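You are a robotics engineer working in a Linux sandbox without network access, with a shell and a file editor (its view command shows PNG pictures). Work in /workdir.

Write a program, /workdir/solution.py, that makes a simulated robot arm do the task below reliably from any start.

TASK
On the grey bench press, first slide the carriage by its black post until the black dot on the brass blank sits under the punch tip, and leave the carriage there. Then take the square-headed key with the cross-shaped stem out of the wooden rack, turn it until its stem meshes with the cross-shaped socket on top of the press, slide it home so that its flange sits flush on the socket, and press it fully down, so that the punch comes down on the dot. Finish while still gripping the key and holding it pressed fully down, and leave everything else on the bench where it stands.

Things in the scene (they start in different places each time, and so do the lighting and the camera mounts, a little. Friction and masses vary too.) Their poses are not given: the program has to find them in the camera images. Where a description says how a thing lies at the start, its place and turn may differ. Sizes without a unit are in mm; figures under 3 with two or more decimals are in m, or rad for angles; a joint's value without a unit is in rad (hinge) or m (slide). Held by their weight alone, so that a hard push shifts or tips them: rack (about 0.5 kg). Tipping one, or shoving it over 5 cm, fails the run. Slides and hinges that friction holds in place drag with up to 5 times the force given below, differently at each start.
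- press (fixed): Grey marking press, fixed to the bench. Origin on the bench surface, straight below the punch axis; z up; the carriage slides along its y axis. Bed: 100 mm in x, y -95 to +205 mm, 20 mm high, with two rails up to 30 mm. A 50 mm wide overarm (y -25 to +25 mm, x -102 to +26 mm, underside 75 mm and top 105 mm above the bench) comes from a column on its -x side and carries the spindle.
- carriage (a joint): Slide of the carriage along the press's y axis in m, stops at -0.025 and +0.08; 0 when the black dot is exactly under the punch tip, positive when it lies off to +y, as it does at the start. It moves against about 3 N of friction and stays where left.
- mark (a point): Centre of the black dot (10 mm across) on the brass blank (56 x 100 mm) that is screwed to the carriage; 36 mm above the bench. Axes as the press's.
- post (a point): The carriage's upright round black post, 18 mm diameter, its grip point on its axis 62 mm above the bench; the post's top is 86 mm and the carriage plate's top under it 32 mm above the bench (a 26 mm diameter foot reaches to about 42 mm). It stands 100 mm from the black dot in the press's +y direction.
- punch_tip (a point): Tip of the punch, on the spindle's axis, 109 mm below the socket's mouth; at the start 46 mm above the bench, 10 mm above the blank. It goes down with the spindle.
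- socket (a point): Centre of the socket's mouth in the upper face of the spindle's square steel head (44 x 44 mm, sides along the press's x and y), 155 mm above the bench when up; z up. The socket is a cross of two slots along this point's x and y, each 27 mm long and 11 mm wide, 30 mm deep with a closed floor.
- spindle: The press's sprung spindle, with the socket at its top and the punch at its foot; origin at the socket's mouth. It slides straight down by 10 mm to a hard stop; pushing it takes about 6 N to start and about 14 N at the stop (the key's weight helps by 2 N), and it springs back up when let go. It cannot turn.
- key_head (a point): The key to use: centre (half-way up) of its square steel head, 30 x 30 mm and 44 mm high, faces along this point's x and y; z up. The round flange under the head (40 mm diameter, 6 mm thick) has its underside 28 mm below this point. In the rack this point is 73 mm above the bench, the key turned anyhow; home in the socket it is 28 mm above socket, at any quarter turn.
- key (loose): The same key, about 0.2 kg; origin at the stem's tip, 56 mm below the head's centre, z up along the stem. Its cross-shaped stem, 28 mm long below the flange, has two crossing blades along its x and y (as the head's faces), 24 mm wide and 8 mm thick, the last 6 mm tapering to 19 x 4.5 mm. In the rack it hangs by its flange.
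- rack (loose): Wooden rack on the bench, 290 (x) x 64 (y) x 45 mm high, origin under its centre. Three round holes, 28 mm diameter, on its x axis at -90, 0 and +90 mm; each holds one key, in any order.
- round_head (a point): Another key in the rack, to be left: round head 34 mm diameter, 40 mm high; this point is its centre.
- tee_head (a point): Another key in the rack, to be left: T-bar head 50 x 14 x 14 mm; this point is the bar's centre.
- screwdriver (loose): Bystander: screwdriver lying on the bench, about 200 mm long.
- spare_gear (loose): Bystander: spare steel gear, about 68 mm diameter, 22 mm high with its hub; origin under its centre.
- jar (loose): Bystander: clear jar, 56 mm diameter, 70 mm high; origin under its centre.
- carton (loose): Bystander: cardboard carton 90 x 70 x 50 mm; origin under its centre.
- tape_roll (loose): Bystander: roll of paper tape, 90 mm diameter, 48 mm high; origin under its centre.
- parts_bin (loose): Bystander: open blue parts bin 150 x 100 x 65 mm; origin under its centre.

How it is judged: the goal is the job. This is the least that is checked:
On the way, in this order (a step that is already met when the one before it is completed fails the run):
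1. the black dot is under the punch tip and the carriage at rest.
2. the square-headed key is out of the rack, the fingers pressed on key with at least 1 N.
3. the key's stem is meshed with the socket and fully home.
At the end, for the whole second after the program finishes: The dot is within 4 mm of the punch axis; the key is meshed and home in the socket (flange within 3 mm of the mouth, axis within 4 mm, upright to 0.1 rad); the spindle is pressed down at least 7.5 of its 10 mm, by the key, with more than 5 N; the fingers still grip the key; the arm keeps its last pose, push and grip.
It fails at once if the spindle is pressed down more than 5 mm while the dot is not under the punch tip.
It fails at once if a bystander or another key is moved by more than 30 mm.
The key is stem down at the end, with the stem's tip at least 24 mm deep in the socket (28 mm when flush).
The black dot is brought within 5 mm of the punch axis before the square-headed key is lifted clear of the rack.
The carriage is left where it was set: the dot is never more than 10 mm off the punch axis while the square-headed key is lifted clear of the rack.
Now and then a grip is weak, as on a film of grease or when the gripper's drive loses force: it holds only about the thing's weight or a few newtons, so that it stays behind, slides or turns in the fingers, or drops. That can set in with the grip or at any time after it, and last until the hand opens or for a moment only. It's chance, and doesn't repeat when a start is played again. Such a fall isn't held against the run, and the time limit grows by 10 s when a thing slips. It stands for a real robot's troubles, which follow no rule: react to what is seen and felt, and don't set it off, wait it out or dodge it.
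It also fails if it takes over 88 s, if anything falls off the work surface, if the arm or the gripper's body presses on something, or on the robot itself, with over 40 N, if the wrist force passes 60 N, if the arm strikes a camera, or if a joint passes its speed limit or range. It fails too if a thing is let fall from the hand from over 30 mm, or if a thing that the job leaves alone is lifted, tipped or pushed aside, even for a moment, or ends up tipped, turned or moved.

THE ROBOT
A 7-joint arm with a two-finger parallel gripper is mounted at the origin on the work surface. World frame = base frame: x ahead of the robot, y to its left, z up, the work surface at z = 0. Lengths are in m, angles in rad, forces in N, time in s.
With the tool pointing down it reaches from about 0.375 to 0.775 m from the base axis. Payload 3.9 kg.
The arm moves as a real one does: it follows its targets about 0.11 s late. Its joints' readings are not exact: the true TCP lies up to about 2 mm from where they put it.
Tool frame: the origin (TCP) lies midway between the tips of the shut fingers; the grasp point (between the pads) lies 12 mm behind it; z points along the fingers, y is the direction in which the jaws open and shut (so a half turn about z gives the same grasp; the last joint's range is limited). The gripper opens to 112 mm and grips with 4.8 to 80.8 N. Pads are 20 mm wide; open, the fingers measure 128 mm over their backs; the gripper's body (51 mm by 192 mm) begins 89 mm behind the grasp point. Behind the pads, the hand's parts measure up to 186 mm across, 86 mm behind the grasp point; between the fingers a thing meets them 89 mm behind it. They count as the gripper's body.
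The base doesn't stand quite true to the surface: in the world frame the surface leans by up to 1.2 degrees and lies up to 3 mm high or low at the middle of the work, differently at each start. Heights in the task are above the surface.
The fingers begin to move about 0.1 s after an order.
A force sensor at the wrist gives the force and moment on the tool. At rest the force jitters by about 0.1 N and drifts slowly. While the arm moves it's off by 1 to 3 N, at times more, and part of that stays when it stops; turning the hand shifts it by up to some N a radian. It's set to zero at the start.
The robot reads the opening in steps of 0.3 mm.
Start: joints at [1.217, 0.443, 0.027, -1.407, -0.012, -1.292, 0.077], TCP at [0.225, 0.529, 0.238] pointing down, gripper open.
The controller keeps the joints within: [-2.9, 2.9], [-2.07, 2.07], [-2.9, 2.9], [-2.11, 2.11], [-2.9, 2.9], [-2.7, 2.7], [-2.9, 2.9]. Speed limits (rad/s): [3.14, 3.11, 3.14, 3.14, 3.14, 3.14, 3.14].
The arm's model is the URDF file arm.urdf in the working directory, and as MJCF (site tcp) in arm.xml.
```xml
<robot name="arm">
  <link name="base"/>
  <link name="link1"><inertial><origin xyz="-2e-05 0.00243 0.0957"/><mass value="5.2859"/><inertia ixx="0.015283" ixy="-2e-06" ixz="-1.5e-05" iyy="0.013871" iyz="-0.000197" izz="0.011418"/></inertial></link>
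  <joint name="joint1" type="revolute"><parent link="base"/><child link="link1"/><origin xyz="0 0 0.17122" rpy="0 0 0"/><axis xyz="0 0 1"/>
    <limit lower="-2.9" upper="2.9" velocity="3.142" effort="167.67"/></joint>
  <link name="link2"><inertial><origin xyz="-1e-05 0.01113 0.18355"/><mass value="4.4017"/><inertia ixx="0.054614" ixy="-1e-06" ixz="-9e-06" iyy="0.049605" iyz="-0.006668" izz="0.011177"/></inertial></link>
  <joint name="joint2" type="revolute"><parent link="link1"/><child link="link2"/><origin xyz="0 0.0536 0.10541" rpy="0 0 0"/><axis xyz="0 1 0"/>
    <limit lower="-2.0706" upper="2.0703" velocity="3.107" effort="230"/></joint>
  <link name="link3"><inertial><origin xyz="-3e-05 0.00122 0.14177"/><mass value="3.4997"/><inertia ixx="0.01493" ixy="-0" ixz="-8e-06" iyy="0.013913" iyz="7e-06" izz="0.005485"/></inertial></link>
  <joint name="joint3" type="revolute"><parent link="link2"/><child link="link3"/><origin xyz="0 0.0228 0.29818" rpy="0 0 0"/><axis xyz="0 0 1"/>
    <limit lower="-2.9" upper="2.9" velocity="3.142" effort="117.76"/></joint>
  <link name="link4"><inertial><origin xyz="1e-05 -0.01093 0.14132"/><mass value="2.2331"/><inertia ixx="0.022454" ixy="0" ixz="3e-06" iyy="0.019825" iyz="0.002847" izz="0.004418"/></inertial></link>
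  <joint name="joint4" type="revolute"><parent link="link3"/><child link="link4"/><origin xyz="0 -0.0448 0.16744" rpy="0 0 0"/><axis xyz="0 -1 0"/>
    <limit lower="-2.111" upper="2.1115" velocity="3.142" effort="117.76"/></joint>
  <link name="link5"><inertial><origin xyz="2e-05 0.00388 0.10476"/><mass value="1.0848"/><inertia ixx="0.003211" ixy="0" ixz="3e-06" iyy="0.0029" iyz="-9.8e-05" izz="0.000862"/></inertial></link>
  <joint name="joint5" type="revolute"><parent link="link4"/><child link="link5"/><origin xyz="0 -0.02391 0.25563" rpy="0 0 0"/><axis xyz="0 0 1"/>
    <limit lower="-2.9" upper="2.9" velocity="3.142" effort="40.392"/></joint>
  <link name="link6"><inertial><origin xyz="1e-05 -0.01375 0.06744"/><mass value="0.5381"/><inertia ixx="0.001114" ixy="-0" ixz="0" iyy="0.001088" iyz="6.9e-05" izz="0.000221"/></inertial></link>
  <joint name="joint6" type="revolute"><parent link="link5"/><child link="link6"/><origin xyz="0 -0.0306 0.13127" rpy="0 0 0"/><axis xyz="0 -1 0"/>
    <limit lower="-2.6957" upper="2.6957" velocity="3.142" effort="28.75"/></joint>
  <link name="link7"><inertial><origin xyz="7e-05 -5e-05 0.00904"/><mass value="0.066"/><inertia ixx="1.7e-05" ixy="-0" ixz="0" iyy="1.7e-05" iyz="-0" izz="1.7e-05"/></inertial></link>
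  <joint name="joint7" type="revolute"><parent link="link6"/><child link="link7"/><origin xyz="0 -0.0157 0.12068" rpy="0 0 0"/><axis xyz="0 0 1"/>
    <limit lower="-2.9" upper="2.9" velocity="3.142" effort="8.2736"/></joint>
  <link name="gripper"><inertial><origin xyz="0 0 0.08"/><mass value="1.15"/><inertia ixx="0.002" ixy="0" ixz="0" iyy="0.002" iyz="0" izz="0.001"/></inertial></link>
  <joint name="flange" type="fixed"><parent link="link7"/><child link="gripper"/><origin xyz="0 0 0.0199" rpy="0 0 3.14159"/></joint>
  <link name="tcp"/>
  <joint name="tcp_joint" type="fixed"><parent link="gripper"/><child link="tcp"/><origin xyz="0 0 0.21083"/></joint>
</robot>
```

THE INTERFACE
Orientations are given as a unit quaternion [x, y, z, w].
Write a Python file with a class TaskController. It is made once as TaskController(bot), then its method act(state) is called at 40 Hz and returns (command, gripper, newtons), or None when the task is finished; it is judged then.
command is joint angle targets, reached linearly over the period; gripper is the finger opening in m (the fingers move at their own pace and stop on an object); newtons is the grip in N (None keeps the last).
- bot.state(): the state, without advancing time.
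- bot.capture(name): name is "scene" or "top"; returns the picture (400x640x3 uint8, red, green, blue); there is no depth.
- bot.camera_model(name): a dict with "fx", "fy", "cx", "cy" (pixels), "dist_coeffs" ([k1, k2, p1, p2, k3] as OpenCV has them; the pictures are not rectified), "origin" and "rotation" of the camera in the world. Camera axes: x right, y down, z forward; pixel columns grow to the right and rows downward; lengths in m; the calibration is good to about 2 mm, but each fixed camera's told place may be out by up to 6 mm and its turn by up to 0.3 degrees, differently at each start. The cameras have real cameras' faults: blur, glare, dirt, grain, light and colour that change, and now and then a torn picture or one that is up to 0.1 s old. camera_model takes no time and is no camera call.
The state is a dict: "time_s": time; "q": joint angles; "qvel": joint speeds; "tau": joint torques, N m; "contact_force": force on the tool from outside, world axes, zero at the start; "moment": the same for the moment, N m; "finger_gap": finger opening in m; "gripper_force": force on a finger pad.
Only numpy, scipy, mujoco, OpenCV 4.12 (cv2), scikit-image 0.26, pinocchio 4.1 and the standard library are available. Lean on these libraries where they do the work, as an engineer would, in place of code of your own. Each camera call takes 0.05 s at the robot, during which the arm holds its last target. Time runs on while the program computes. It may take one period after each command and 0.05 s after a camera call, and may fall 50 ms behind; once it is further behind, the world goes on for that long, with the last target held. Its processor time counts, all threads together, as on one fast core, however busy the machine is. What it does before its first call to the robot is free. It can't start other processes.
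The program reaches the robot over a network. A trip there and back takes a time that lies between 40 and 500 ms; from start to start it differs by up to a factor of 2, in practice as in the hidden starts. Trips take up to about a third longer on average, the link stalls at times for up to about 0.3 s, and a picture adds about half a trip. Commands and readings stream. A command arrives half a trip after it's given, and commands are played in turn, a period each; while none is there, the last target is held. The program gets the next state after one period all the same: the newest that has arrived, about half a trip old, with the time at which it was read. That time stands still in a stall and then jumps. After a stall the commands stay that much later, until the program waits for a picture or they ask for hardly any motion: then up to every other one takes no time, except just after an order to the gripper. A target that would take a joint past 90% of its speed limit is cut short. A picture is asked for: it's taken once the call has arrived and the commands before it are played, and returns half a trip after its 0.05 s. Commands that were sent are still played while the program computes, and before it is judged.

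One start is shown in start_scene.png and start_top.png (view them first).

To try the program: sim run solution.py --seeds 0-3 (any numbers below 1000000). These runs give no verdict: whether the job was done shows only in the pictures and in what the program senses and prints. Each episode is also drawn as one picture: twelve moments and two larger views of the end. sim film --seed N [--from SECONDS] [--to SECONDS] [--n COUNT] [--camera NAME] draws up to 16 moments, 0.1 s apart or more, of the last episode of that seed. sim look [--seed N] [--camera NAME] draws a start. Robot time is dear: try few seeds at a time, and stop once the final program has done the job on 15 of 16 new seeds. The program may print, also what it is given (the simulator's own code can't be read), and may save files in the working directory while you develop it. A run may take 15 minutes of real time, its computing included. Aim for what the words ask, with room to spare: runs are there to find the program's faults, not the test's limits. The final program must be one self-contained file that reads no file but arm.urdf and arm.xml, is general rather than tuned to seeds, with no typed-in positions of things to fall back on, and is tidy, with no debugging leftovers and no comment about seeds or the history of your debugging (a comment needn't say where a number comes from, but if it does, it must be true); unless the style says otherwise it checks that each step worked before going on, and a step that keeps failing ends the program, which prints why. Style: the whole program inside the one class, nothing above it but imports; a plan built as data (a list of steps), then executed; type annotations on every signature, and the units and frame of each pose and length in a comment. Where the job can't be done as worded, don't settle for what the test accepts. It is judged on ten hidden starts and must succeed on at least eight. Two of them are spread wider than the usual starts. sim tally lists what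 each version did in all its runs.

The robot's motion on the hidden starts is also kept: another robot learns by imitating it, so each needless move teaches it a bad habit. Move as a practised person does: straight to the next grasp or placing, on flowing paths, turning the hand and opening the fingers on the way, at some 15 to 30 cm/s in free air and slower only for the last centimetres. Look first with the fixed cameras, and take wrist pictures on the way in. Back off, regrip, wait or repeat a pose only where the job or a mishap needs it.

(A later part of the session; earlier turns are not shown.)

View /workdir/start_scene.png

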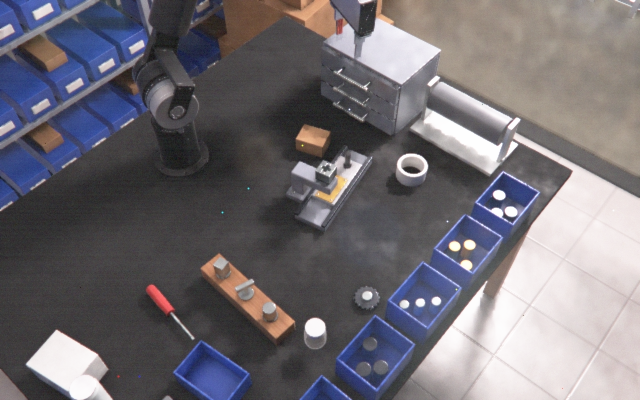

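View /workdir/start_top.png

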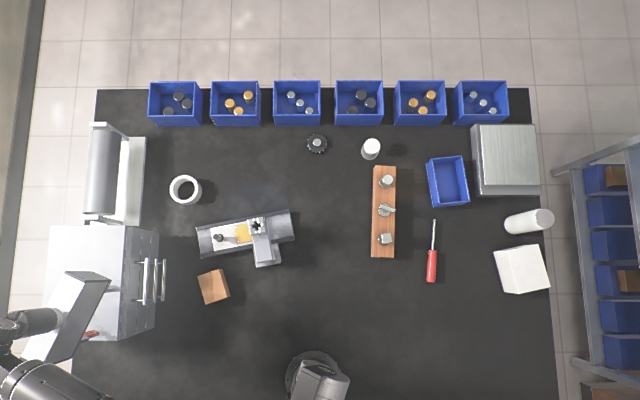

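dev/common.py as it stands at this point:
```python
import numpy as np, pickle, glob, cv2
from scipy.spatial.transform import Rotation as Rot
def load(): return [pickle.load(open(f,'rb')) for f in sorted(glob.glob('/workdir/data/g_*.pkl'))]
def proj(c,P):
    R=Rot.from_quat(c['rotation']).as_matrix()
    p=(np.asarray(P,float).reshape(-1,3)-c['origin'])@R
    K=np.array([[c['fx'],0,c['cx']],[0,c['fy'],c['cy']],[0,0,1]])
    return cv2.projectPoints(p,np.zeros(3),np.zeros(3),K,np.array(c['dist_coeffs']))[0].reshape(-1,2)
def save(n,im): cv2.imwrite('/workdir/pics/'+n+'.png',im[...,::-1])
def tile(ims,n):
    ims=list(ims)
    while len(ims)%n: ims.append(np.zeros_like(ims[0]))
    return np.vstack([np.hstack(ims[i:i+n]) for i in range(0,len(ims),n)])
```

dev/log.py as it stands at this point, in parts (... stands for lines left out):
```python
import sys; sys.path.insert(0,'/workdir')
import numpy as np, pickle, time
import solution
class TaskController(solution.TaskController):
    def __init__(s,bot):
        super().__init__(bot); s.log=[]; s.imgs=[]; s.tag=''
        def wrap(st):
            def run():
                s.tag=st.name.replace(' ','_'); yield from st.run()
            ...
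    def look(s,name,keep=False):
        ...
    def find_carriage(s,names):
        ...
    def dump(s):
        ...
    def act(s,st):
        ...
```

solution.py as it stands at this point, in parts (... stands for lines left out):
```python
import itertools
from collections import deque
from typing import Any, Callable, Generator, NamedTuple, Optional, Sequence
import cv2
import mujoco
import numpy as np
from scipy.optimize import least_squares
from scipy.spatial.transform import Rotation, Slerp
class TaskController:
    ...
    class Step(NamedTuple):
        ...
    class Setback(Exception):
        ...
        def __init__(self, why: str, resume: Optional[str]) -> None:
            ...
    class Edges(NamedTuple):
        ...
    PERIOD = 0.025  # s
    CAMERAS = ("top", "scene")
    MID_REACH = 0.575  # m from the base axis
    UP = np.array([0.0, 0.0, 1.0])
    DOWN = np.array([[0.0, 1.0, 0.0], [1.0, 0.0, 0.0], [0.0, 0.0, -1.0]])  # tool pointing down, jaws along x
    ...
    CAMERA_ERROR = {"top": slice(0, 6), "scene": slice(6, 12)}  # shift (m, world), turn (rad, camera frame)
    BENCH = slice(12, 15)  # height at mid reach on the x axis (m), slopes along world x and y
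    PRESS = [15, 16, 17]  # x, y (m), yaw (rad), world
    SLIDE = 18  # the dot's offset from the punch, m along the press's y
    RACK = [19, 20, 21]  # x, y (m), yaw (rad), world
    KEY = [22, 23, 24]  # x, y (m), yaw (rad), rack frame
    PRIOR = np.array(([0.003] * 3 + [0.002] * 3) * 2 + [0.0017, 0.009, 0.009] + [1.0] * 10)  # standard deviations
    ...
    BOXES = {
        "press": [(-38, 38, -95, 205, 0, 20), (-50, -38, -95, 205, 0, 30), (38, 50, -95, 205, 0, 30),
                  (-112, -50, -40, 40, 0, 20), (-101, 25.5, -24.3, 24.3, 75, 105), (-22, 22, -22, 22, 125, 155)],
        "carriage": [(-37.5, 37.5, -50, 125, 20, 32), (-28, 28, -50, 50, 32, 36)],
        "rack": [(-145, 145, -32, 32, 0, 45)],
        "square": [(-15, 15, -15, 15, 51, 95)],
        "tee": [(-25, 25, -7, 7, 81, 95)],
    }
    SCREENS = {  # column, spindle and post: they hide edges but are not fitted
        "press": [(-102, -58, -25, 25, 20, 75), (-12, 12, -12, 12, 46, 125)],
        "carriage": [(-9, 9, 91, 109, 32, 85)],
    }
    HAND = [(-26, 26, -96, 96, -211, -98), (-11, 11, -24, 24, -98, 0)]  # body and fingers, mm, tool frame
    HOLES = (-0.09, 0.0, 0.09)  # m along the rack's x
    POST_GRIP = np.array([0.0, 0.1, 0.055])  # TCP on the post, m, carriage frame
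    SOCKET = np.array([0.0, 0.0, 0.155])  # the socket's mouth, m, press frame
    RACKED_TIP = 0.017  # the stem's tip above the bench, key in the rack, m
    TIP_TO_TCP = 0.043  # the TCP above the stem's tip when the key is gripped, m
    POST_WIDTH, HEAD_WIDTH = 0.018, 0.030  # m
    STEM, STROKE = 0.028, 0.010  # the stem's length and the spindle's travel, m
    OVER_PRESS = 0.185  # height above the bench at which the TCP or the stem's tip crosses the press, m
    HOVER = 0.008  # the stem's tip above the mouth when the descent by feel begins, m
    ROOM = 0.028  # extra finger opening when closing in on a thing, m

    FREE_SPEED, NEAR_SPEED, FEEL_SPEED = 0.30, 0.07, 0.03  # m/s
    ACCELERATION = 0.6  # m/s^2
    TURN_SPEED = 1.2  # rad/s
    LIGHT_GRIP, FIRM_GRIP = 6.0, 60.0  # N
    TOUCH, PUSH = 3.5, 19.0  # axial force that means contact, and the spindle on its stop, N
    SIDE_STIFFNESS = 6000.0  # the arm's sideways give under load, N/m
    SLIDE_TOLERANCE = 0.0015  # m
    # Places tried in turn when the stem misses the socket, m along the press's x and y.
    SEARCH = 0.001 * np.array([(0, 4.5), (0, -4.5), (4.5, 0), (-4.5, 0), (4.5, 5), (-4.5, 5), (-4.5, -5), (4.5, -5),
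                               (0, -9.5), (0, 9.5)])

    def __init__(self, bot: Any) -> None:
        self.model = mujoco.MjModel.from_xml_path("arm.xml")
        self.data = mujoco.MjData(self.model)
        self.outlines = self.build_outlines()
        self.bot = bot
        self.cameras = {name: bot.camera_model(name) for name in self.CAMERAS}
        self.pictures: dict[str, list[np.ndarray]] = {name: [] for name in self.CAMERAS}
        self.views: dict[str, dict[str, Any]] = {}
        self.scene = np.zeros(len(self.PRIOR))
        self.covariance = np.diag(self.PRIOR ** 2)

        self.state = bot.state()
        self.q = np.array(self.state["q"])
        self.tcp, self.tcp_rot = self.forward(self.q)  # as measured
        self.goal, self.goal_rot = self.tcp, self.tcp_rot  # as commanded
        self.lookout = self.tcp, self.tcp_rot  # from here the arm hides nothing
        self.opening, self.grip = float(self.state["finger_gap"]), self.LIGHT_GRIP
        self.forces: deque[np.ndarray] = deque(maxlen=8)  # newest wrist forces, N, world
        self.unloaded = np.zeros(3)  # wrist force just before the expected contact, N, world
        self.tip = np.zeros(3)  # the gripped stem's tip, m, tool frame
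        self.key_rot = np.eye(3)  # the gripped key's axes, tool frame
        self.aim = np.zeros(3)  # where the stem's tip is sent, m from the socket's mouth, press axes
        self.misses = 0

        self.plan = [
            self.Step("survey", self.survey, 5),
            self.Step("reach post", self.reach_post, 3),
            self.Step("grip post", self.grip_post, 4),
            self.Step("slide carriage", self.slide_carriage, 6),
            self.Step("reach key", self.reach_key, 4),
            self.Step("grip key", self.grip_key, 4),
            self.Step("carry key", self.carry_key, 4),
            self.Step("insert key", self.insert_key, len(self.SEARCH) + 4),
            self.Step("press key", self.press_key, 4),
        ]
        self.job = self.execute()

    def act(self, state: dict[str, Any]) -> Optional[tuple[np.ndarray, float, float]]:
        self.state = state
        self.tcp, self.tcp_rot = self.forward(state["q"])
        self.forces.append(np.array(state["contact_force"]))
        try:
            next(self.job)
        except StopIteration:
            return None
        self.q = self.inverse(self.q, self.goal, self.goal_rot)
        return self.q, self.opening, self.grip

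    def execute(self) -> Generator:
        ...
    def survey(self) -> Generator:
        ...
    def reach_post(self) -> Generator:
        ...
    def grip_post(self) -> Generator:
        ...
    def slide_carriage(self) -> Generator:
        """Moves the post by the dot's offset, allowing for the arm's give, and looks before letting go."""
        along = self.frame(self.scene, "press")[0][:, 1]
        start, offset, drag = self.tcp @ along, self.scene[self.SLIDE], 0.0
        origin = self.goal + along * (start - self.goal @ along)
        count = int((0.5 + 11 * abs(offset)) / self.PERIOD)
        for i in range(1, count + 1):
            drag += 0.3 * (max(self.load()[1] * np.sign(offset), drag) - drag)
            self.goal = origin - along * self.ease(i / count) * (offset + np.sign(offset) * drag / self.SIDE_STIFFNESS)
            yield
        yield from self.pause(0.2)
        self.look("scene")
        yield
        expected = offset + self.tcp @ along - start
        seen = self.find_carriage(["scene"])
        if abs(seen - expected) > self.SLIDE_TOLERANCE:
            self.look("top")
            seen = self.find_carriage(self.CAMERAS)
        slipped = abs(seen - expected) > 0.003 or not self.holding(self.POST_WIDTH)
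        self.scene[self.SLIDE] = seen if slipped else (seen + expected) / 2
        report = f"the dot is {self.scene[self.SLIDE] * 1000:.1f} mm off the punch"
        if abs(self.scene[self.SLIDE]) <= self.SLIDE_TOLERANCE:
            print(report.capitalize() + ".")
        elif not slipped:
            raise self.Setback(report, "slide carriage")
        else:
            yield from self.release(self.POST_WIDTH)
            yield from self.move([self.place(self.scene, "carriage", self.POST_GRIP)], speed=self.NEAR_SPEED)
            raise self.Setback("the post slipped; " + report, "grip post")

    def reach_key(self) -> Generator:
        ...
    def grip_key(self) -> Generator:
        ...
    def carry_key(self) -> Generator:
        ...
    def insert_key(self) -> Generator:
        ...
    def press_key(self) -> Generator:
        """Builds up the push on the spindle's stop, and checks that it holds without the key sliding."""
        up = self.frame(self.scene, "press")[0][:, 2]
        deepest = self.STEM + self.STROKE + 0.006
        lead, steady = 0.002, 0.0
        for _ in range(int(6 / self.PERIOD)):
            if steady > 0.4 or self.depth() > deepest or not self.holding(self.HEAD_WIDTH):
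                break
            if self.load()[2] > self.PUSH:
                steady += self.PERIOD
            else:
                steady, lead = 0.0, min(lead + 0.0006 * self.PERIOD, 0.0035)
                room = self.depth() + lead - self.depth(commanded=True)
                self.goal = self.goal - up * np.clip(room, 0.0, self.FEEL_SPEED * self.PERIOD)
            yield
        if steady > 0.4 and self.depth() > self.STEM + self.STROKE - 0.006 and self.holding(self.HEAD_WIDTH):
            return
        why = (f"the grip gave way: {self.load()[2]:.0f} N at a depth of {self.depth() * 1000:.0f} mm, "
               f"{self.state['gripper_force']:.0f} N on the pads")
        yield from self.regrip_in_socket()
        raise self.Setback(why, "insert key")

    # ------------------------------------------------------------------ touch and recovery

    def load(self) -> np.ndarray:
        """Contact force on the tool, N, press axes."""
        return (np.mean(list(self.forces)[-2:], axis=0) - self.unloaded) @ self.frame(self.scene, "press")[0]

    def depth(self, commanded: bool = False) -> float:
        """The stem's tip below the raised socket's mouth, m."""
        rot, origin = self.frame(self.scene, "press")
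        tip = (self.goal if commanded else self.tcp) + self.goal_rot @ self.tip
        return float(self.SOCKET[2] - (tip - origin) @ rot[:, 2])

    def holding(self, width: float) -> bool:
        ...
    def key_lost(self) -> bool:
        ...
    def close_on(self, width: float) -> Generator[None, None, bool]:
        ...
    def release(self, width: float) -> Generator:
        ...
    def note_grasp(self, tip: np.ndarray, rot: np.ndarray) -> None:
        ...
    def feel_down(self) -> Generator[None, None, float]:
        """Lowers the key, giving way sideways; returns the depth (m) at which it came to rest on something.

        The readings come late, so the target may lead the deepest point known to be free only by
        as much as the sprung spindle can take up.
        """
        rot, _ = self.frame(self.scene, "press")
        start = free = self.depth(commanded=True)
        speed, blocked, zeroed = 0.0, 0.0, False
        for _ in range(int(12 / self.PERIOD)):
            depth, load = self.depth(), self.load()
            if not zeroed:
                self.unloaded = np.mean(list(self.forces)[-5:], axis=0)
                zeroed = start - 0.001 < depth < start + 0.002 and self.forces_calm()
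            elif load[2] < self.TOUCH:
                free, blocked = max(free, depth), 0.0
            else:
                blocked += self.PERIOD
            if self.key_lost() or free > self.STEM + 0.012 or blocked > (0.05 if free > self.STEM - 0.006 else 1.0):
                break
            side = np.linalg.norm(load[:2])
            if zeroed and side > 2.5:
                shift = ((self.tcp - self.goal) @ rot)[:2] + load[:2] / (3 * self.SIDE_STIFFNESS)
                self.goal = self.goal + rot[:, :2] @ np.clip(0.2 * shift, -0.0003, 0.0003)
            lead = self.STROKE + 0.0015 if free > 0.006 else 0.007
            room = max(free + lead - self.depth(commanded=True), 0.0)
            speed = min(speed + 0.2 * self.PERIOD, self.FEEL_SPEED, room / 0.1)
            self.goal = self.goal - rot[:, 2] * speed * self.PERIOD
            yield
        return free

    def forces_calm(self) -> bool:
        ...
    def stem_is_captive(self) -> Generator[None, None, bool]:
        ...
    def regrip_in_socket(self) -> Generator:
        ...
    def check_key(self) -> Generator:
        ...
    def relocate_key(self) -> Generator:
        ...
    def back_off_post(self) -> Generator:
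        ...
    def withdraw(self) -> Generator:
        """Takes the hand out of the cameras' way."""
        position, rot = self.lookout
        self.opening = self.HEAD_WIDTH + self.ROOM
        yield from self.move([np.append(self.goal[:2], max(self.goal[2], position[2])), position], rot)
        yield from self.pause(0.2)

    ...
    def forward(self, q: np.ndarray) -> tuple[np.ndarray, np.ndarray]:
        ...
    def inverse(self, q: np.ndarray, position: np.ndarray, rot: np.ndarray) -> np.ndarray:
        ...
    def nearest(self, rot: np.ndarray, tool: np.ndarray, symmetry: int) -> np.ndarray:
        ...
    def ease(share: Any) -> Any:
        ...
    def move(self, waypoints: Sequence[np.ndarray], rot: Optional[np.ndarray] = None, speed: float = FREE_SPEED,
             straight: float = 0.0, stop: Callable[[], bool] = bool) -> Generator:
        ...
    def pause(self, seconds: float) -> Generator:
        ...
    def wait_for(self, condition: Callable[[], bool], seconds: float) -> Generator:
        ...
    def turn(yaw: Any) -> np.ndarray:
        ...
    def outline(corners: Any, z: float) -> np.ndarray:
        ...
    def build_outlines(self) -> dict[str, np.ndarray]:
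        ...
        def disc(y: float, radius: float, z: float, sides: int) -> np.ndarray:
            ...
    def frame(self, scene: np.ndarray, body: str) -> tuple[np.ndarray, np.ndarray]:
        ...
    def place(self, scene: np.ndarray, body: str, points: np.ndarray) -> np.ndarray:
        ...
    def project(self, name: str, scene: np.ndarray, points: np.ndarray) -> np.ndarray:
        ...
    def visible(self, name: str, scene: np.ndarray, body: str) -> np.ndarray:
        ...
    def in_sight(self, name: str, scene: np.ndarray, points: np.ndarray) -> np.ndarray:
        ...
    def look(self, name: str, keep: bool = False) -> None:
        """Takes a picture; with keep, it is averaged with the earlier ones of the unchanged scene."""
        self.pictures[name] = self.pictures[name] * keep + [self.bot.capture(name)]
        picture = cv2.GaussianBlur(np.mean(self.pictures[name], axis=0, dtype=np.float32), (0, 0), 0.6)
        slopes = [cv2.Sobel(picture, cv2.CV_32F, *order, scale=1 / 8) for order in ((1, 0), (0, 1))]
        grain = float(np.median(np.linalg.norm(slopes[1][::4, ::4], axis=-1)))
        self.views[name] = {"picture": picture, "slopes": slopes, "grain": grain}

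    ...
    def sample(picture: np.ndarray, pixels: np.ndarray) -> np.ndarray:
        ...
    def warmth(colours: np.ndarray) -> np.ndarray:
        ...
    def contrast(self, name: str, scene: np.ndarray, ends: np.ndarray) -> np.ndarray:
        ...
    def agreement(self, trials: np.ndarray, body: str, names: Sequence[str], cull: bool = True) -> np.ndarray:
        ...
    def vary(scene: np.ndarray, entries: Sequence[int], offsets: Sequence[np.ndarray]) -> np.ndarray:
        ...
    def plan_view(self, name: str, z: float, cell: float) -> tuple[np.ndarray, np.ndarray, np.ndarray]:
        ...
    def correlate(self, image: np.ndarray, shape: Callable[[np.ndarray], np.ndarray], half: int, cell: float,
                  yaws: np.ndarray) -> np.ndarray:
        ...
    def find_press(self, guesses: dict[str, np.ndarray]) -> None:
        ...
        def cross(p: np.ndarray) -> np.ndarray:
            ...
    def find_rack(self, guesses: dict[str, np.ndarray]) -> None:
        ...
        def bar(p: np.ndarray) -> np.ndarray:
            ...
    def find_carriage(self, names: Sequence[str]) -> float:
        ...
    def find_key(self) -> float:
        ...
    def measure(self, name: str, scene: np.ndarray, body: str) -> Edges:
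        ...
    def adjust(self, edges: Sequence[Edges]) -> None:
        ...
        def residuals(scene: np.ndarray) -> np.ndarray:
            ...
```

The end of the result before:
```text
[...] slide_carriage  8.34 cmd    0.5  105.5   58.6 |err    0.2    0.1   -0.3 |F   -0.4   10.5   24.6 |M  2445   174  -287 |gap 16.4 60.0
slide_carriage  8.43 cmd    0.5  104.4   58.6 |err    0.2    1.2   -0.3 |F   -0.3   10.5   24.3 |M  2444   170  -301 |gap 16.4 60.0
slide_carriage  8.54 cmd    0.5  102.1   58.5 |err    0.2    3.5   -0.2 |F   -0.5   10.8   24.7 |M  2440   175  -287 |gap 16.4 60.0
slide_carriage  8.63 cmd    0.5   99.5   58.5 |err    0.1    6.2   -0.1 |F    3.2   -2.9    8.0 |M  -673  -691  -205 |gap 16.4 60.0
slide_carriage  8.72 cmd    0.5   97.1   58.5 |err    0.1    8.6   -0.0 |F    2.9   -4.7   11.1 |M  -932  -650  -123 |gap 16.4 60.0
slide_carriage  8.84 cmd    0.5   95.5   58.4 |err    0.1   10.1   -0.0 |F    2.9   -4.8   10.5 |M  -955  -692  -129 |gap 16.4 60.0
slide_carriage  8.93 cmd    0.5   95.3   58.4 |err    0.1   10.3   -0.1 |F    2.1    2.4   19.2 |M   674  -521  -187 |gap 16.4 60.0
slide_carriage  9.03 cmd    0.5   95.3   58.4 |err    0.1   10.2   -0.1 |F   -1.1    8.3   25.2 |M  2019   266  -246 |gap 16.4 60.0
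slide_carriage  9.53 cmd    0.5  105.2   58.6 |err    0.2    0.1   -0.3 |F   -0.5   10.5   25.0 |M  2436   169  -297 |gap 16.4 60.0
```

```bash
cd /workdir/dev; cat > pq.py <<'E'
from common import *
import sys
np.set_printoptions(precision=1,suppress=True,linewidth=220,floatmode='fixed')
for k in sys.argv[1].split(','):
  d=pickle.load(open(sorted(glob.glob('/workdir/data/x_*.pkl'))[int(k)],'rb'));L=d['log'];print(k)
  R=Rot.from_rotvec([0,0,d['x'][17]]).as_matrix()
  LL=[l for l in L if l['tag'] in sys.argv[3].split(',')][:int(sys.argv[4])]
  for l in LL[::int(sys.argv[2])]:
    fm=lambda v:' '.join('%6.1f'%a for a in v)
    print('%5.2f'%l['time_s'],'dq',fm((l['qc']-l['q'])*1e3),'tau',fm(l['tau']-LL[0]['tau']),'F',fm(l['contact_force']@R),'e',fm((l['pm']-l['p'])@R*1e3),'ax',fm(l['Rm'][:,2]@R*1e3)[:13])
E
python pq.py 2,5 6 grip_post,slide_carriage 150; python pq.py 0,1 16 firm,slide,slid 200
```

```text
2
 3.93 dq    1.8   18.6   -1.3  -12.3   -1.6   27.4    0.6 tau    0.0    0.0    0.0    0.0    0.0    0.0    0.0 F    0.4   -0.2   -0.1 e    0.9    0.7   15.9 ax  -13.3   -6.1
 3.97 dq    1.8   15.6   -1.3  -10.2   -1.4   22.6    0.6 tau    0.6    0.3   -0.3   -0.1    0.0    0.0    0.0 F    0.4   -0.7   -0.6 e    0.9    0.7   13.3 ax  -13.5   -6.3
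 4.23 dq    1.8    0.4   -0.0   -0.3   -0.3    0.8    0.6 tau    5.2   -3.2    0.7    0.3   -0.0   -0.1    0.3 F    0.6   -0.2   -0.3 e    0.6   -0.8    0.3 ax  -15.0   -9.5
 4.38 dq    1.8    0.2   -0.0   -0.2   -0.1   -0.0    0.6 tau    7.8   -1.9    0.6   -0.1    0.0   -0.1    0.4 F    0.2   -0.1   -0.1 e    0.8   -0.8    0.2 ax  -14.6   -9.3
 4.51 dq    1.8    0.2   -0.0   -0.2   -0.1   -0.0    0.6 tau   10.0   -1.7    0.6   -0.3    0.0   -0.1    0.4 F    0.6   -0.0   -0.1 e    0.8   -0.8    0.2 ax  -14.5   -9.4
 4.68 dq    1.8   -0.4    1.7   -0.3    3.8   -7.4    0.5 tau   11.9   -4.1    3.4   -0.4    2.1   -2.9    0.6 F    9.3    1.2   -4.7 e    4.1   -0.8    0.1 ax   -6.4   -8.1
 4.83 dq   -3.7    4.5    1.8    9.1    3.5  -12.0   -4.9 tau   11.9   -3.2    3.3   -0.4    2.1   -2.9    0.6 F    8.5    2.3   -4.1 e   -0.0    0.3    0.2 ax   -6.4   -8.1
 4.98 dq   -9.0   -0.8    1.6   -1.2    3.6   -7.1  -10.3 tau   11.9   -3.2    3.3   -0.4    2.1   -2.9    0.6 F    9.5    2.7   -4.6 e    0.0    5.0    0.1 ax   -6.3   -8.0
 5.12 dq  -19.2  -12.9    1.3  -24.6    3.7    8.0  -18.9 tau   -1.7    2.2    3.6    6.8    2.0   -2.4   -0.1 F    1.1   -1.8   11.5 e    0.1   13.6   -0.1 ax   -9.1  -10.5
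 5.28 dq  -31.7  -24.6    0.7  -47.5    3.7   19.4  -28.5 tau   -9.1  -11.6    3.3   -4.3    2.0   -1.4   -0.2 F   -2.4    2.4   12.4 e    0.1   24.3   -0.2 ax   -9.5  -10.4
 5.43 dq  -42.3  -33.1   -0.0  -63.8    2.8   25.5  -35.3 tau  -16.9  -17.6    2.8  -11.5    1.6   -1.0   -0.2 F   -5.1   10.9   27.0 e    0.2   33.5   -0.4 ax   -9.0   -8.5
 5.58 dq  -43.7  -32.7   -0.4  -62.9    2.9   24.5  -36.4 tau  -15.1  -16.1    2.1  -11.0    1.7   -1.1   -0.3 F   -3.5   11.4   27.0 e    0.2   34.3   -0.5 ax   -8.7   -8.2
 5.74 dq  -37.2  -26.4   -0.6  -50.4    3.0   18.4  -29.9 tau  -14.6  -15.4    1.3  -10.8    1.8   -1.1   -0.3 F   -2.6   10.3   26.8 e    0.2   28.8   -0.5 ax   -8.9   -8.2
 5.88 dq  -26.4  -17.5   -0.7  -33.0    3.0   10.1  -19.5 tau  -13.4  -14.4    0.7  -10.3    1.9   -1.1   -0.3 F   -3.5    9.6   25.4 e    0.3   20.2   -0.4 ax   -9.1   -8.3
 6.01 dq  -16.2   -9.5   -0.6  -17.4    3.1    2.8   -9.5 tau  -12.5  -13.7    0.3   -9.8    1.9   -1.1   -0.2 F   -3.0    9.4   25.3 e    0.3   12.2   -0.3 ax   -9.3   -8.4
 6.52 dq   -1.6    1.6   -0.4    4.2    3.0   -7.4    5.1 tau  -12.5  -13.8    0.1  -10.0    2.0   -1.0   -0.3 F   -3.2    9.8   26.4 e    0.3    0.8   -0.3 ax   -9.6   -8.5
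 6.67 dq   -4.4   -0.6   -0.5   -0.0    3.0   -5.4    2.2 tau    6.6    4.8    0.4    2.6    2.0   -2.2    0.6 F   -3.3    9.5   26.0 e    0.3    3.0   -0.3 ax   -9.6   -8.5
 6.82 dq   -7.0   -2.7   -0.6   -4.5    3.0   -2.7   -3.4 tau    2.6    2.3    0.4    4.5    1.9   -2.7    0.9 F   -5.1    7.0   15.3 e    0.4    5.0   -0.2 ax   -9.8   -8.7
 6.97 dq   -7.7   -3.2   -0.6   -5.5    3.0   -2.2   -4.1 tau   -5.8   -6.2    0.3   -2.5    1.9   -1.9    0.2 F   -5.2    7.0   15.5 e    0.4    5.6   -0.2 ax   -9.8   -8.7
 7.12 dq   -7.7   -3.2   -0.6   -5.3    3.0   -2.4   -3.1 tau  -10.1  -10.8    0.2   -6.7    2.0   -1.3   -0.2 F   -3.5    8.4   18.0 e    0.3    5.6   -0.2 ax   -9.8   -8.7
 7.59 dq   -1.5    1.6   -0.4    4.0    3.0   -7.0    4.3 tau  -10.3  -11.4    0.1   -8.4    2.0   -1.0   -0.2 F   -2.3    9.3   19.9 e    0.3    0.7   -0.2 ax   -9.8   -8.6
 7.74 dq   -4.2   -0.5   -0.5   -0.1    3.0   -5.0    1.6 tau    7.5    6.0    0.4    3.9    1.9   -2.2    0.7 F   -2.2    9.4   19.5 e    0.3    2.8   -0.2 ax   -9.8   -8.7
 7.88 dq   -6.7   -2.5   -0.6   -4.1    3.0   -2.9   -3.2 tau    2.7    2.4    0.4    4.6    1.9   -2.7    0.8 F   -5.3    6.7   15.0 e    0.4    4.8   -0.2 ax   -9.9   -8.7
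 8.04 dq   -7.3   -3.0   -0.6   -5.0    3.0   -2.4   -3.9 tau   -5.5   -6.0    0.3   -2.4    2.0   -1.9    0.1 F   -5.3    6.8   14.9 e    0.4    5.3   -0.2 ax   -9.9   -8.7
 8.19 dq   -7.3   -2.9   -0.6   -4.8    3.0   -2.6   -2.7 tau   -9.9  -10.7    0.2   -6.9    2.0   -1.3   -0.2 F   -3.4    8.6   18.1 e    0.3    5.3   -0.2 ax   -9.8   -8.7
5
 4.08 dq    1.5   15.2    0.5  -12.4   -0.4   25.2    0.3 tau    0.0    0.0    0.0    0.0    0.0    0.0    0.0 F    0.3   -0.3    0.2 e    1.4   -0.8   14.9 ax   -6.4   15.0
 4.23 dq    1.6    4.8    0.3   -3.6   -0.4    7.5    0.3 tau    2.4   -3.7   -0.1    0.7   -0.2   -0.1    0.1 F   -0.1   -0.5    0.1 e    0.8   -0.9    4.6 ax   -7.9   14.6
 4.37 dq    1.6    0.2    0.1   -0.4   -0.4    0.9    0.3 tau    4.3   -4.4   -0.1    0.6   -0.3   -0.1    0.1 F    0.1   -0.4   -0.1 e    0.4   -0.9    0.3 ax   -9.0   14.0
 4.53 dq    1.5   -0.1    0.1   -0.2   -0.4   -0.0    0.3 tau    6.8   -3.5    0.0    0.2   -0.5   -0.1    0.2 F   -0.5   -0.4    0.2 e    0.6   -0.8    0.0 ax   -8.6   14.3
 4.68 dq    1.6    0.0   -0.1    0.1   -0.5    0.3    0.3 tau    8.9   -3.7   -0.7    1.1   -0.6   -0.1    0.3 F   -5.7   -0.4    6.6 e    0.3   -0.8   -0.1 ax   -9.3   14.2
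 4.83 dq   -0.0   -0.7   -0.2   -1.3   -0.4    1.0   -1.2 tau    9.3   -3.7   -0.4    0.6   -0.7   -0.1    0.3 F   -4.6   -2.1    6.9 e   -0.0    0.3   -0.1 ax   -9.3   14.2
 4.98 dq   -4.9   -4.9   -0.4   -9.9   -0.2    5.4   -6.2 tau    8.8   -2.1   -0.4    1.8   -0.6   -0.2    0.3 F   -5.2   -2.4    8.0 e    0.0    4.4    0.0 ax   -9.2   14.2
 5.12 dq  -13.3  -11.8   -0.6  -24.1    0.2   12.4  -14.6 tau    2.6   -9.0   -0.5   -2.1   -0.6    0.3   -0.1 F   -3.2   -0.7   11.0 e   -0.0   11.3    0.1 ax   -9.2   14.2
 5.28 dq  -22.6  -18.2   -0.9  -36.9    0.6   16.8  -20.0 tau  -12.1  -17.3   -0.8  -10.1   -0.5    0.2   -0.2 F   -2.4    1.3   28.0 e    0.0   19.0    0.1 ax   -7.6   15.2
 5.42 dq  -28.4  -19.4   -3.2  -40.1   -0.3   11.7  -21.9 tau  -17.8  -16.5   -5.3  -11.8   -1.0   -2.1   -0.3 F   -0.3   11.6   24.6 e    0.1   25.7    0.2 ax   -3.2   21.3
 5.58 dq  -22.2  -13.8   -3.6  -28.5   -0.3    5.1  -15.0 tau  -15.6  -16.1   -5.2  -11.5   -0.7   -2.0   -0.3 F    0.4   11.0   24.3 e    0.1   20.9    0.1 ax   -2.6   21.9
 5.72 dq  -13.6   -7.1   -3.6  -14.8   -0.3   -1.4   -6.5 tau  -14.1  -14.8   -5.5  -10.7   -0.5   -1.9   -0.3 F   -0.4   11.1   24.4 e    0.1   13.8   -0.1 ax   -2.8   21.5
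 6.22 dq    2.6    5.1   -3.3   10.3   -0.7  -13.6    9.6 tau  -14.2  -15.1   -5.6  -10.8   -0.4   -1.8   -0.3 F   -0.5   10.4   24.9 e    0.2    0.8   -0.3 ax   -3.1   21.1
 6.38 dq   -1.6    1.8   -3.4    3.5   -0.6  -10.1    5.4 tau   10.2   10.3   -5.3    4.9   -0.5   -3.5    0.8 F   -1.8    9.2   21.6 e    0.2    4.2   -0.2 ax   -3.1   21.1
 6.51 dq   -7.2   -4.1   -3.1   -8.7    0.1   -0.6   -5.7 tau    7.7    3.4   -5.2    6.6   -0.6   -2.7    0.8 F    2.5   -4.7   10.8 e    0.1    8.1   -0.0 ax   -5.6   18.6
 6.67 dq  -10.0   -6.2   -3.2  -13.0    0.2    1.6   -8.6 tau   -6.7  -10.3   -5.4   -4.8   -0.6   -1.6   -0.1 F    2.8   -4.4   10.6 e    0.1   10.3   -0.0 ax   -5.6   18.6
 6.81 dq   -9.4   -5.6   -3.5  -11.7   -0.2   -0.2   -4.9 tau  -13.2  -15.8   -5.6  -10.9   -0.5   -1.2   -0.3 F   -1.1    7.6   25.9 e    0.1   10.3   -0.1 ax   -5.1   19.7
 7.27 dq    3.5    5.9   -3.3   11.8   -1.3  -14.7   10.7 tau  -14.4  -15.1   -5.6  -11.0   -0.7   -1.9   -0.3 F    0.1   10.4   24.6 e    0.2    0.2   -0.3 ax   -3.1   21.7
 7.40 dq    0.3    3.3   -3.4    6.6   -1.2  -12.1    7.3 tau  -14.4  -15.1   -5.7  -11.0   -0.8   -1.9   -0.3 F   -0.1   10.6   24.9 e    0.2    2.9   -0.2 ax   -3.1   21.7
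 7.57 dq   -5.5   -2.8   -3.1   -6.0   -0.2   -2.1   -3.9 tau   11.0    3.5   -5.1    6.4   -0.8   -2.6    0.9 F    2.0   -4.4   11.6 e    0.1    6.9   -0.1 ax   -5.5   18.9
 7.71 dq   -9.3   -5.8   -3.2  -12.3   -0.0    1.3   -8.1 tau   -2.0   -6.1   -5.3   -0.9   -0.7   -2.0    0.3 F    2.1   -4.2   10.6 e    0.1    9.9   -0.0 ax   -5.8   18.7
 7.86 dq   -9.5   -6.1   -3.4  -12.5   -0.3    0.9   -6.2 tau  -10.5  -17.7   -5.5  -10.0   -0.6   -1.0   -0.2 F    0.0    4.3   25.7 e    0.1   10.3   -0.1 ax   -5.6   19.3
 8.01 dq   -8.9   -4.2   -3.6   -8.7   -0.5   -3.6   -2.8 tau  -15.3  -14.8   -5.7  -10.5   -0.6   -1.8   -0.3 F   -0.8   10.9   24.4 e    0.2   10.2   -0.1 ax   -3.6   21.1
 8.47 dq    1.6    4.3   -3.3    8.7   -0.9  -13.0    8.6 tau  -14.4  -15.1   -5.7  -10.9   -0.5   -1.9   -0.3 F   -0.5   10.7   24.7 e    0.2    1.7   -0.2 ax   -3.1   21.4
 8.62 dq   -3.6    0.3   -3.2   -0.0   -0.4   -7.6    1.4 tau   11.0   10.8   -5.2    8.5   -0.7   -3.3    0.8 F    1.5    0.6    6.5 e    0.1    5.5   -0.1 ax   -3.5   20.5
0
 7.27 dq   -0.4   -0.3   -0.1    1.0   -0.0   -0.5   -0.4 tau    0.0    0.0    0.0    0.0    0.0    0.0    0.0 F   -2.3    0.5    2.1 e   -0.5   -0.1   -0.5 ax   -0.6   -0.5
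 7.67 dq   -0.2   -0.3   -0.2    1.0   -0.2   -0.5   -0.4 tau   -0.5   -1.4   -0.4    2.7   -0.1   -0.3   -0.2 F   -4.0    2.8    2.7 e   -0.5   -0.1   -0.5 ax   -0.7   -0.4
 8.07 dq   -0.2   -0.3   -0.2    1.0   -0.1   -0.5   -0.4 tau   -1.2   -2.8   -0.9    5.3   -0.2   -0.7   -0.4 F   -4.1    2.7    3.0 e   -0.5   -0.1   -0.5 ax   -0.7   -0.4
11.76 dq   -2.9   -4.5   -0.4   -7.7   -0.4    4.4   -2.3 tau   -0.6   -3.5   -1.2    5.4   -0.3   -0.6   -0.2 F   -8.7    4.2   -7.7 e   -0.4    2.9   -0.4 ax   -1.2   -0.4
12.18 dq  -32.7  -39.9   -0.5  -78.1   -0.1   38.4  -29.4 tau   -9.1  -16.5   -1.2   -7.0   -0.2    0.6   -0.6 F   -9.6    9.8   -3.7 e   -0.4   30.9   -0.2 ax   -0.7    0.4
12.58 dq  -30.2  -33.0   -0.5  -63.6    0.3   31.2  -27.2 tau   -8.0  -14.2   -1.1   -6.3    0.0    0.6   -0.6 F   -9.8   10.3   -5.4 e   -0.2   26.9   -0.3 ax   -0.7   -0.1
12.98 dq   -3.2   -5.0   -0.5   -8.2    0.3    4.9   -2.2 tau   -4.3  -10.5   -1.0   -3.7    0.2    0.7   -0.6 F   -9.0    8.6   -7.3 e   -0.0    3.0   -0.5 ax   -1.2   -1.1
13.38 dq   -1.8   -3.6   -0.5   -5.4    0.3    3.4   -0.6 tau   -5.1  -11.2   -1.0   -4.5    0.2    0.8   -0.6 F   -9.0    9.0   -6.4 e   -0.0    1.8   -0.5 ax   -1.2   -1.1
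1
 7.29 dq    0.5   -0.9   -0.0   -0.4    1.1   -2.2   -0.0 tau    0.0    0.0    0.0    0.0    0.0    0.0    0.0 F    9.9    3.0   -6.7 e    1.0   -0.1   -0.3 ax    1.8    0.0
 7.70 dq    0.5   -1.0   -0.0   -0.4    1.1   -2.3   -0.1 tau    0.0    0.0    0.0   -0.0    0.0    0.0    0.0 F   12.6    3.0   -9.9 e    1.0   -0.1   -0.3 ax    1.9    0.1
 8.09 dq    0.5   -1.0   -0.0   -0.4    1.1   -2.3   -0.1 tau   -0.0   -0.0    0.0   -0.0   -0.0    0.0    0.0 F   12.4    3.1   -9.7 e    1.0   -0.1   -0.3 ax    1.9    0.1
11.78 dq   -3.2   -1.1   -0.0   -0.8    1.2   -3.3   -4.4 tau   -0.0    2.6    0.0    2.4    0.0   -0.6   -0.2 F   16.4    3.9  -13.1 e    1.0    1.8   -0.3 ax    3.1    0.6
12.18 dq  -39.3   -9.9   -0.3  -17.1    1.0    4.3  -39.8 tau  -11.4   -3.9    0.0   -2.7    0.0   -0.1   -1.0 F    9.4   13.9   -8.2 e    1.1   20.4   -0.1 ax    2.8    0.9
12.57 dq  -44.1   -9.7   -0.3  -17.0    1.1    4.8  -43.0 tau  -10.5   -1.3    0.0   -2.3    0.1    0.2   -1.1 F   11.1   14.3  -10.0 e    1.0   22.3   -0.0 ax    2.5    0.6
13.00 dq   -6.3   -1.8   -0.3   -2.6    1.1   -1.2   -6.2 tau   -8.1   -0.1    0.1   -1.9    0.2    0.3   -1.0 F   10.8   13.2   -9.7 e    1.0    3.4   -0.1 ax    2.1    0.2
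13.38 dq   -3.4   -1.3   -0.3   -1.6    1.1   -1.6   -3.2 tau   -8.8   -0.2    0.1   -2.0    0.2    0.3   -1.0 F   10.9   13.9   -9.7 e    1.0    1.9   -0.1 ax    2.1    0.1
```

```bash
cd /workdir/dev; cat > fr.py <<'E'
from common import *
import mujoco
from scipy.signal import savgol_filter
np.set_printoptions(precision=1,suppress=True,linewidth=220,floatmode='fixed')
m=mujoco.MjModel.from_xml_path('/workdir/arm.xml');dd=mujoco.MjData(m)
def rne(q,v,a):
    dd.qpos[:]=q;dd.qvel[:]=v;dd.qacc[:]=a;mujoco.mj_inverse(m,dd);return dd.qfrc_inverse.copy()
def jac(q):
    dd.qpos[:]=q;mujoco.mj_forward(m,dd);J=np.zeros((6,7));mujoco.mj_jacSite(m,dd,J[:3],J[3:],0);return J
for k,f in enumerate(sorted(glob.glob('/workdir/data/x_*.pkl'))):
    d=pickle.load(open(f,'rb'));L=d['log']
    A=[l for l in L if l['tag'] in('appr','reach_post','tokey','reach_key')]
    t,i=np.unique([l['time_s'] for l in A],return_index=True);A=[A[j] for j in i]
    v=np.array([l['qvel'] for l in A]);a=np.gradient(v,t,axis=0);a=savgol_filter(a,5,1,axis=0)
    r=np.array([l['tau']-rne(l['q'],l['qvel'],ai) for l,ai in zip(A,a)])
    print(k,'rest',L[0]['tau']-rne(L[0]['q'],0,0))
    print('  fric+',np.array([np.median(r[v[:,j]>.02,j]) if (v[:,j]>.02).sum()>3 else np.nan for j in range(7)]),' fric-',np.array([np.median(r[v[:,j]<-.02,j]) if (v[:,j]<-.02).sum()>3 else np.nan for j in range(7)]))
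    S=[l for l in L if l['tag'] in('slide_carriage','slide','slid')]
    if k>=2:
        ids=[0]+[i for i in range(1,len(S)) if S[i]['time_s']-S[i-1]['time_s']>.28]
        for i in ids[:3]:
            l=S[i];qc=S[max(i-1,0)]['qc']
            print('    dq',(qc-l['q'])*1e3,'tau-g',l['tau']-rne(l['q'],0,0))
    else:
        for l in (S[0],S[-1]): print('    dq',(l['qc']-l['q'])*1e3,'tau-g',l['tau']-rne(l['q'],0,0))
E
python fr.py
```

```text
0 rest [-0.1 -0.3 -0.1 -0.1 -0.0 -0.0  0.0]
  fric+ [ nan 17.6  nan  6.6  nan  1.4  nan]  fric- [-15.0 -18.4   nan  -6.5   nan  -1.5  -0.6]
    dq [ 0.2 -0.4 -0.4  0.3 -0.4  0.4  0.7] tau-g [-13.5  -9.8  -2.9   5.4  -2.2  -0.1  -0.2]
    dq [-1.8 -3.6 -0.5 -5.4  0.3  3.4 -0.6] tau-g [-18.0 -20.6  -2.9  -3.9  -1.7   1.2  -0.6]
1 rest [-0.6  0.4 -0.2  4.8 -0.0  0.0  0.0]
  fric+ [ nan 18.1  nan  7.3  nan  1.5  nan]  fric- [-13.7 -17.2   nan  -6.7  -1.9  -1.4  -0.6]
    dq [ 0.5 -0.2 -0.0  0.9  1.1 -4.1 -0.7] tau-g [ -5.5 -14.3   0.1  -5.9  -0.3  -3.2   0.3]
    dq [-3.4 -1.3 -0.3 -1.6  1.1 -1.6 -3.2] tau-g [-14.4 -17.9   0.1 -10.1  -0.1  -2.2  -0.5]
2 rest [-0.4 -7.7 -0.1 -0.0 -0.0  0.0 -0.0]
  fric+ [ nan 19.5  nan  6.5  nan  1.4  nan]  fric- [-13.8 -16.5   nan  -6.2   nan   nan  -0.6]
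    dq [ -3.4   4.7   1.8   9.7   3.5 -12.3  -4.6] tau-g [ 8.6 14.2 -3.4 -6.0  0.2 -1.5  0.1]
    dq [-8.6 -3.8 -0.6 -6.3  3.1 -2.3 -2.1] tau-g [-15.8   1.6  -6.7 -15.2   0.1   0.4  -0.7]
    dq [-7.7 -3.2 -0.6 -5.2  3.1 -2.5 -2.0] tau-g [-13.6   3.9  -6.6 -13.6   0.0   0.4  -0.7]
3 rest [ 0.6 -8.6  0.2 -0.2  0.1 -0.0  0.0]
  fric+ [ nan 17.9  nan  nan  nan  1.4  nan]  fric- [-13.4 -18.0   nan  -6.7   nan   nan  -0.6]
    dq [-0.7  2.4  0.2  3.9  0.8 -5.2 -2.4] tau-g [11.2 15.9 -5.7 -5.9 -1.3 -1.0  0.5]
    dq [-11.0  -3.7   0.0  -6.1   1.9   5.4  -3.7] tau-g [-15.9   2.7  -5.2 -14.8  -0.4   1.4  -0.8]
    dq [-11.1  -3.8   0.0  -6.2   1.9   5.6  -3.7] tau-g [-16.2   2.4  -5.2 -15.1  -0.4   1.4  -0.8]
4 rest [ 0.0 -8.7 -0.1 -0.2  0.0 -0.0 -0.0]
  fric+ [ nan 19.1  nan  6.2  nan  1.4  nan]  fric- [-13.8 -17.0   nan  -6.3   nan   nan  -0.6]
    dq [ 1.4 -2.3 -0.1 -4.2 -3.1  4.7  0.7] tau-g [ 6.8 15.5 -6.2 -4.1 -0.0  1.9 -0.1]
    dq [-6.7 -3.9 -0.2 -6.2  0.1 -2.2 -1.3] tau-g [-11.7   0.5  -6.5 -15.2   1.8   0.5  -0.7]
    dq [-6.0 -3.5 -0.2 -5.4  0.1 -2.3 -1.3] tau-g [-10.2   2.3  -6.4 -13.9   1.8   0.5  -0.7]
5 rest [-0.1 -0.5 -0.2 -0.2 -0.0 -0.1  0.0]
  fric+ [ nan 19.1  nan  6.6  nan  1.4  nan]  fric- [-14.0 -16.9   nan  -6.2   nan   nan  -0.6]
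    dq [ 0.2 -0.4 -0.2 -0.8 -0.4  0.8 -0.9] tau-g [ 7.0 14.5  5.3 -5.4  0.0  1.3 -0.2]
    dq [-8.5 -3.4 -3.6 -7.2 -0.3 -4.8 -1.7] tau-g [-16.6   2.1  -0.0 -16.7   0.3  -0.5  -0.8]
    dq [-8.6 -3.5 -3.6 -7.3 -0.8 -5.1 -1.7] tau-g [-16.7   2.1  -0.0 -16.9  -0.0  -0.6  -0.8]
```

```bash
cd /workdir; python - <<'E'
s=open('solution.py').read()
def rep(a,b,n=1):
    global s
    assert s.count(a)>=1,a
    s=s.replace(a,b)
rep('''    SIDE_STIFFNESS = 6000.0  # the arm's sideways give under load, N/m
''','''    STIFFNESS = np.array([7000.0, 7000.0, 11000.0])  # of the arm in contact, sideways and upright, N/m
    JOINT_FRICTION = np.array([14.0, 18.0, 6.5, 6.5, 1.9, 1.45, 0.6])  # N m
    JOINT_STIFFNESS = np.array([2500.0, 3700.0, 1700.0, 1700.0, 550.0, 430.0, 200.0])  # N m/rad
''')
rep("6.0, 60.0  # N","6.0, 70.0  # N")
rep('''        self.unloaded = np.zeros(3) ''','''        self.goals = deque([self.goal] * 80, maxlen=80)  # newest commanded positions, one a period
        self.lags = deque([20], maxlen=15)  # periods from a command until the readings show it
        self.stale = 0  # periods since the last fresh reading
        self.unloaded = np.zeros(3) ''')
rep('''        self.state = state
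        self.tcp, self.tcp_rot = self.forward(state["q"])
        self.forces.append(np.array(state["contact_force"]))
        try:''','''        self.sense(state)
        try:''')
rep('''        self.q = self.inverse(self.q, self.goal, self.goal_rot)
        return self.q, self.opening, self.grip
''','''        self.goals.append(self.goal)
        self.q = self.inverse(self.q, self.goal, self.goal_rot)
        return self.q, self.opening, self.grip

    def sense(self, state: dict[str, Any]) -> None:
        """Takes in a reading and, during fast moves, times how far the readings trail the commands."""
        self.stale = self.stale + 1 if state["time_s"] == self.state["time_s"] else 0
        self.state = state
        self.tcp, self.tcp_rot = self.forward(state["q"])
        self.forces.append(np.array(state["contact_force"]))
        past = np.array(self.goals)[::-1]
        age = int(np.linalg.norm(past[:-1] - self.tcp, axis=1).argmin())
        if not self.stale and np.linalg.norm(past[age] - past[age + 1]) > 0.12 * self.PERIOD:
            self.lags.append(age)
''')
a=s.index('        """Moves the post by the dot'); b=s.index('''        yield from self.pause(0.2)
        self.look("scene")''')
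s=s[:a]+'''        """Moves the post by the dot's offset, creeping the last millimetres, and looks before letting go."""
        rot, _ = self.frame(self.scene, "press")
        along, offset = rot[:, 1], self.scene[self.SLIDE]
        way, start = -np.sign(offset) * along, self.tcp @ along
        sag = self.friction_lag(-offset * along)
        sag -= along * (sag @ along)
        sent, speed = 0.0, 0.0
        for tick in range(int(5 / self.PERIOD)):
            flying = self.in_flight() @ way
            left = abs(offset) - (self.tcp - start * along) @ way - flying
            if (left < 0.0004 and flying < 0.004) or self.state["finger_gap"] < self.POST_WIDTH - 0.004:
                break
            brisk = min(np.sqrt(0.5 * max(abs(offset) - sent - 0.002, 0.0)), 0.1)
            speed = min(speed + 0.25 * self.PERIOD, max(brisk, np.clip(left / 0.15, 0.0, 0.012) * (not self.stale)))
            sent += speed * self.PERIOD
            self.goal = self.goal + way * speed * self.PERIOD + sag / 12 * (tick < 12)
            if tick >= 12:
                self.yield_to(self.load() * [1, 0, 1], 4.0)
            yield
'''+s[b:]
rep('''        lead, steady = 0.002, 0.0
''','''        steady = 0.0
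''')
rep('''            if self.load()[2] > self.PUSH:
                steady += self.PERIOD
            else:
                steady, lead = 0.0, min(lead + 0.0006 * self.PERIOD, 0.0035)
                room = self.depth() + lead - self.depth(commanded=True)
                self.goal = self.goal - up * np.clip(room, 0.0, self.FEEL_SPEED * self.PERIOD)
            yield
''','''            push = self.load()[2]
            steady = steady + self.PERIOD if push > self.PUSH else 0.0
            if not self.stale:
                self.yield_to(self.UP * (push - self.PUSH - 7.0), 3.0)
            yield
''')
rep('''        up = self.frame(self.scene, "press")[0][:, 2]
        deepest''','''        deepest''')
rep('''            if self.key_lost() or free > self.STEM + 0.012 or blocked > (0.05 if free > self.STEM - 0.006 else 1.0):
                break
            side = np.linalg.norm(load[:2])
            if zeroed and side > 2.5:
                shift = ((self.tcp - self.goal) @ rot)[:2] + load[:2] / (3 * self.SIDE_STIFFNESS)
                self.goal = self.goal + rot[:, :2] @ np.clip(0.2 * shift, -0.0003, 0.0003)
            lead = self.STROKE + 0.0015 if free > 0.006 else 0.007
            room = max(free + lead - self.depth(commanded=True), 0.0)
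''','''            lead = self.STROKE + 0.002 if free > 0.006 else 0.007
            room = max(free + lead - self.depth(commanded=True), 0.0)
            patience = 0.05 if free > self.STEM - 0.006 else 0.6 + 2 * np.median(self.lags) * self.PERIOD
            if self.key_lost() or free > self.STEM + 0.012 or (blocked > patience and room < 0.0002):
                break
            if zeroed and not self.stale:
                self.yield_to(load * [1, 1, 0], 1.5)
''')
rep('''    def depth(self''','''    def in_flight(self) -> np.ndarray:
        """Motion (m, world) that is commanded but does not show in the readings yet."""
        return self.goal - self.goals[-min(int(np.median(self.lags)) + self.stale + 3, len(self.goals))]

    def yield_to(self, force: np.ndarray, slack: float) -> None:
        """Moves the target to relieve a force (N, press axes) down to slack (N), counting the motion in flight."""
        rot, _ = self.frame(self.scene, "press")
        sign = np.sign(force) * (np.abs(force) > slack)
        left = (np.abs(force) - slack / 2) / self.STIFFNESS - np.maximum(sign * (self.in_flight() @ rot), 0.0)
        self.goal = self.goal + rot @ (sign * np.clip(0.25 * left, 0.0, 0.0004))

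    def friction_lag(self, travel: np.ndarray) -> np.ndarray:
        """How far (m, world) joint friction will hold the TCP back on a move by travel (m, world) in contact."""
        self.forward(self.state["q"])
        mujoco.mj_forward(self.model, self.data)
        jacobian = np.zeros((3, 7))
        mujoco.mj_jacSite(self.model, self.data, jacobian, None, 0)
        held = self.state["tau"] - self.data.qfrc_bias + (self.forces[-1] - self.unloaded) @ jacobian
        held = np.clip(held, -self.JOINT_FRICTION, self.JOINT_FRICTION)
        turn = self.inverse(self.q, self.goal + travel, self.goal_rot) - self.q
        return jacobian @ np.clip(turn, (-self.JOINT_FRICTION - held) / self.JOINT_STIFFNESS,
                                  (self.JOINT_FRICTION - held) / self.JOINT_STIFFNESS)

    def depth(self''')
rep('''        picture = cv2.GaussianBlur(np.mean(''','''        self.goals.extend([self.goal] * len(self.goals))  # by now every command has been played
        picture = cv2.GaussianBlur(np.mean(''')
open('solution.py','w').write(s)
E
sed -i 's/^import solution/import solution; np.set_printoptions(suppress=True,linewidth=200)/' dev/log.py
sim run dev/log.py --seeds 3-5
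```

```text
seed 3: ran (17.84 s, 0.42 s of it while the program computed)
  peaks (forces smoothed over 0.04 s; joint_speed as a share of its limit): {'wrist_N': 34.98, 'joint_speed': 0.31}
  printed:
      carriage ('top', 'scene') 29.25
      id 1799217300721740210 [ 520.9   33.7   55.9   28.8  471.8 -132.1   73.5   89.7    1.1 -407.5]
      touch [1.5 0.1]
      carriage ['scene'] 1.75
    6.4 s, slide carriage: the dot is 1.5 mm off the punch
      carriage ['scene'] -0.5
    The dot is -0.0 mm off the punch.
      insert: 2.5s maxlat [1.2 0.8 9.5] shift [0.5 0.6]
    Done: the stem's tip is 37.2 mm below the raised socket's mouth, pressed with 25 N.
seed 4: ran (26.22 s, 0.51 s of it while the program computed)
  peaks (forces smoothed over 0.04 s; joint_speed as a share of its limit): {'wrist_N': 22.65, 'joint_speed': 0.2}
  printed:
      carriage ('top', 'scene') 52.0
      id 1799217300692870535 [ 554.7   81.6 -296.5   52.   524.2 -114.6  111.7    0.4    1.4 -438.2]
      touch [ 3.7 -1.1]
      carriage ['scene'] 0.5
    The dot is 0.5 mm off the punch.
      insert: 2.2s maxlat [ 2.2  1.3 10.8] shift [-0.1  0.9]
    20.8 s, press key: the grip gave way: 14 N at a depth of 44 mm, 70 N on the pads
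      insert: 8.4s maxlat [ 2.1  1.2 10.2] shift [0.7 1.7]
    Done: the stem's tip is 38.1 mm below the raised socket's mouth, pressed with 20 N.
seed 5: ran (19.97 s, 0.42 s of it while the program computed)
  peaks (forces smoothed over 0.04 s; joint_speed as a share of its limit): {'wrist_N': 19.1, 'joint_speed': 0.23}
  printed:
      carriage ('top', 'scene') 26.75
      id 1799217300701353312 [ 622.   144.1 -153.9   26.5  487.2 -118.8 -135.    89.3    1.3 -357.2]
      touch [ 0.2 -0. ]
      carriage ['scene'] 3.5
      carriage ('top', 'scene') 2.25
    7.0 s, slide carriage: the dot is 1.8 mm off the punch
      carriage ['scene'] 0.75
    The dot is 0.6 mm off the punch.
      insert: 2.4s maxlat [ 1.9  0.7 10.5] shift [0.5 0.3]
    Done: the stem's tip is 37.2 mm below the raised socket's mouth, pressed with 21 N.
seed 3 drawn, picture: /workdir/pics/film_25_3.png
seed 4 drawn, picture: /workdir/pics/film_25_4.png
seed 5 drawn, picture: /workdir/pics/film_25_5.png
3 run
```

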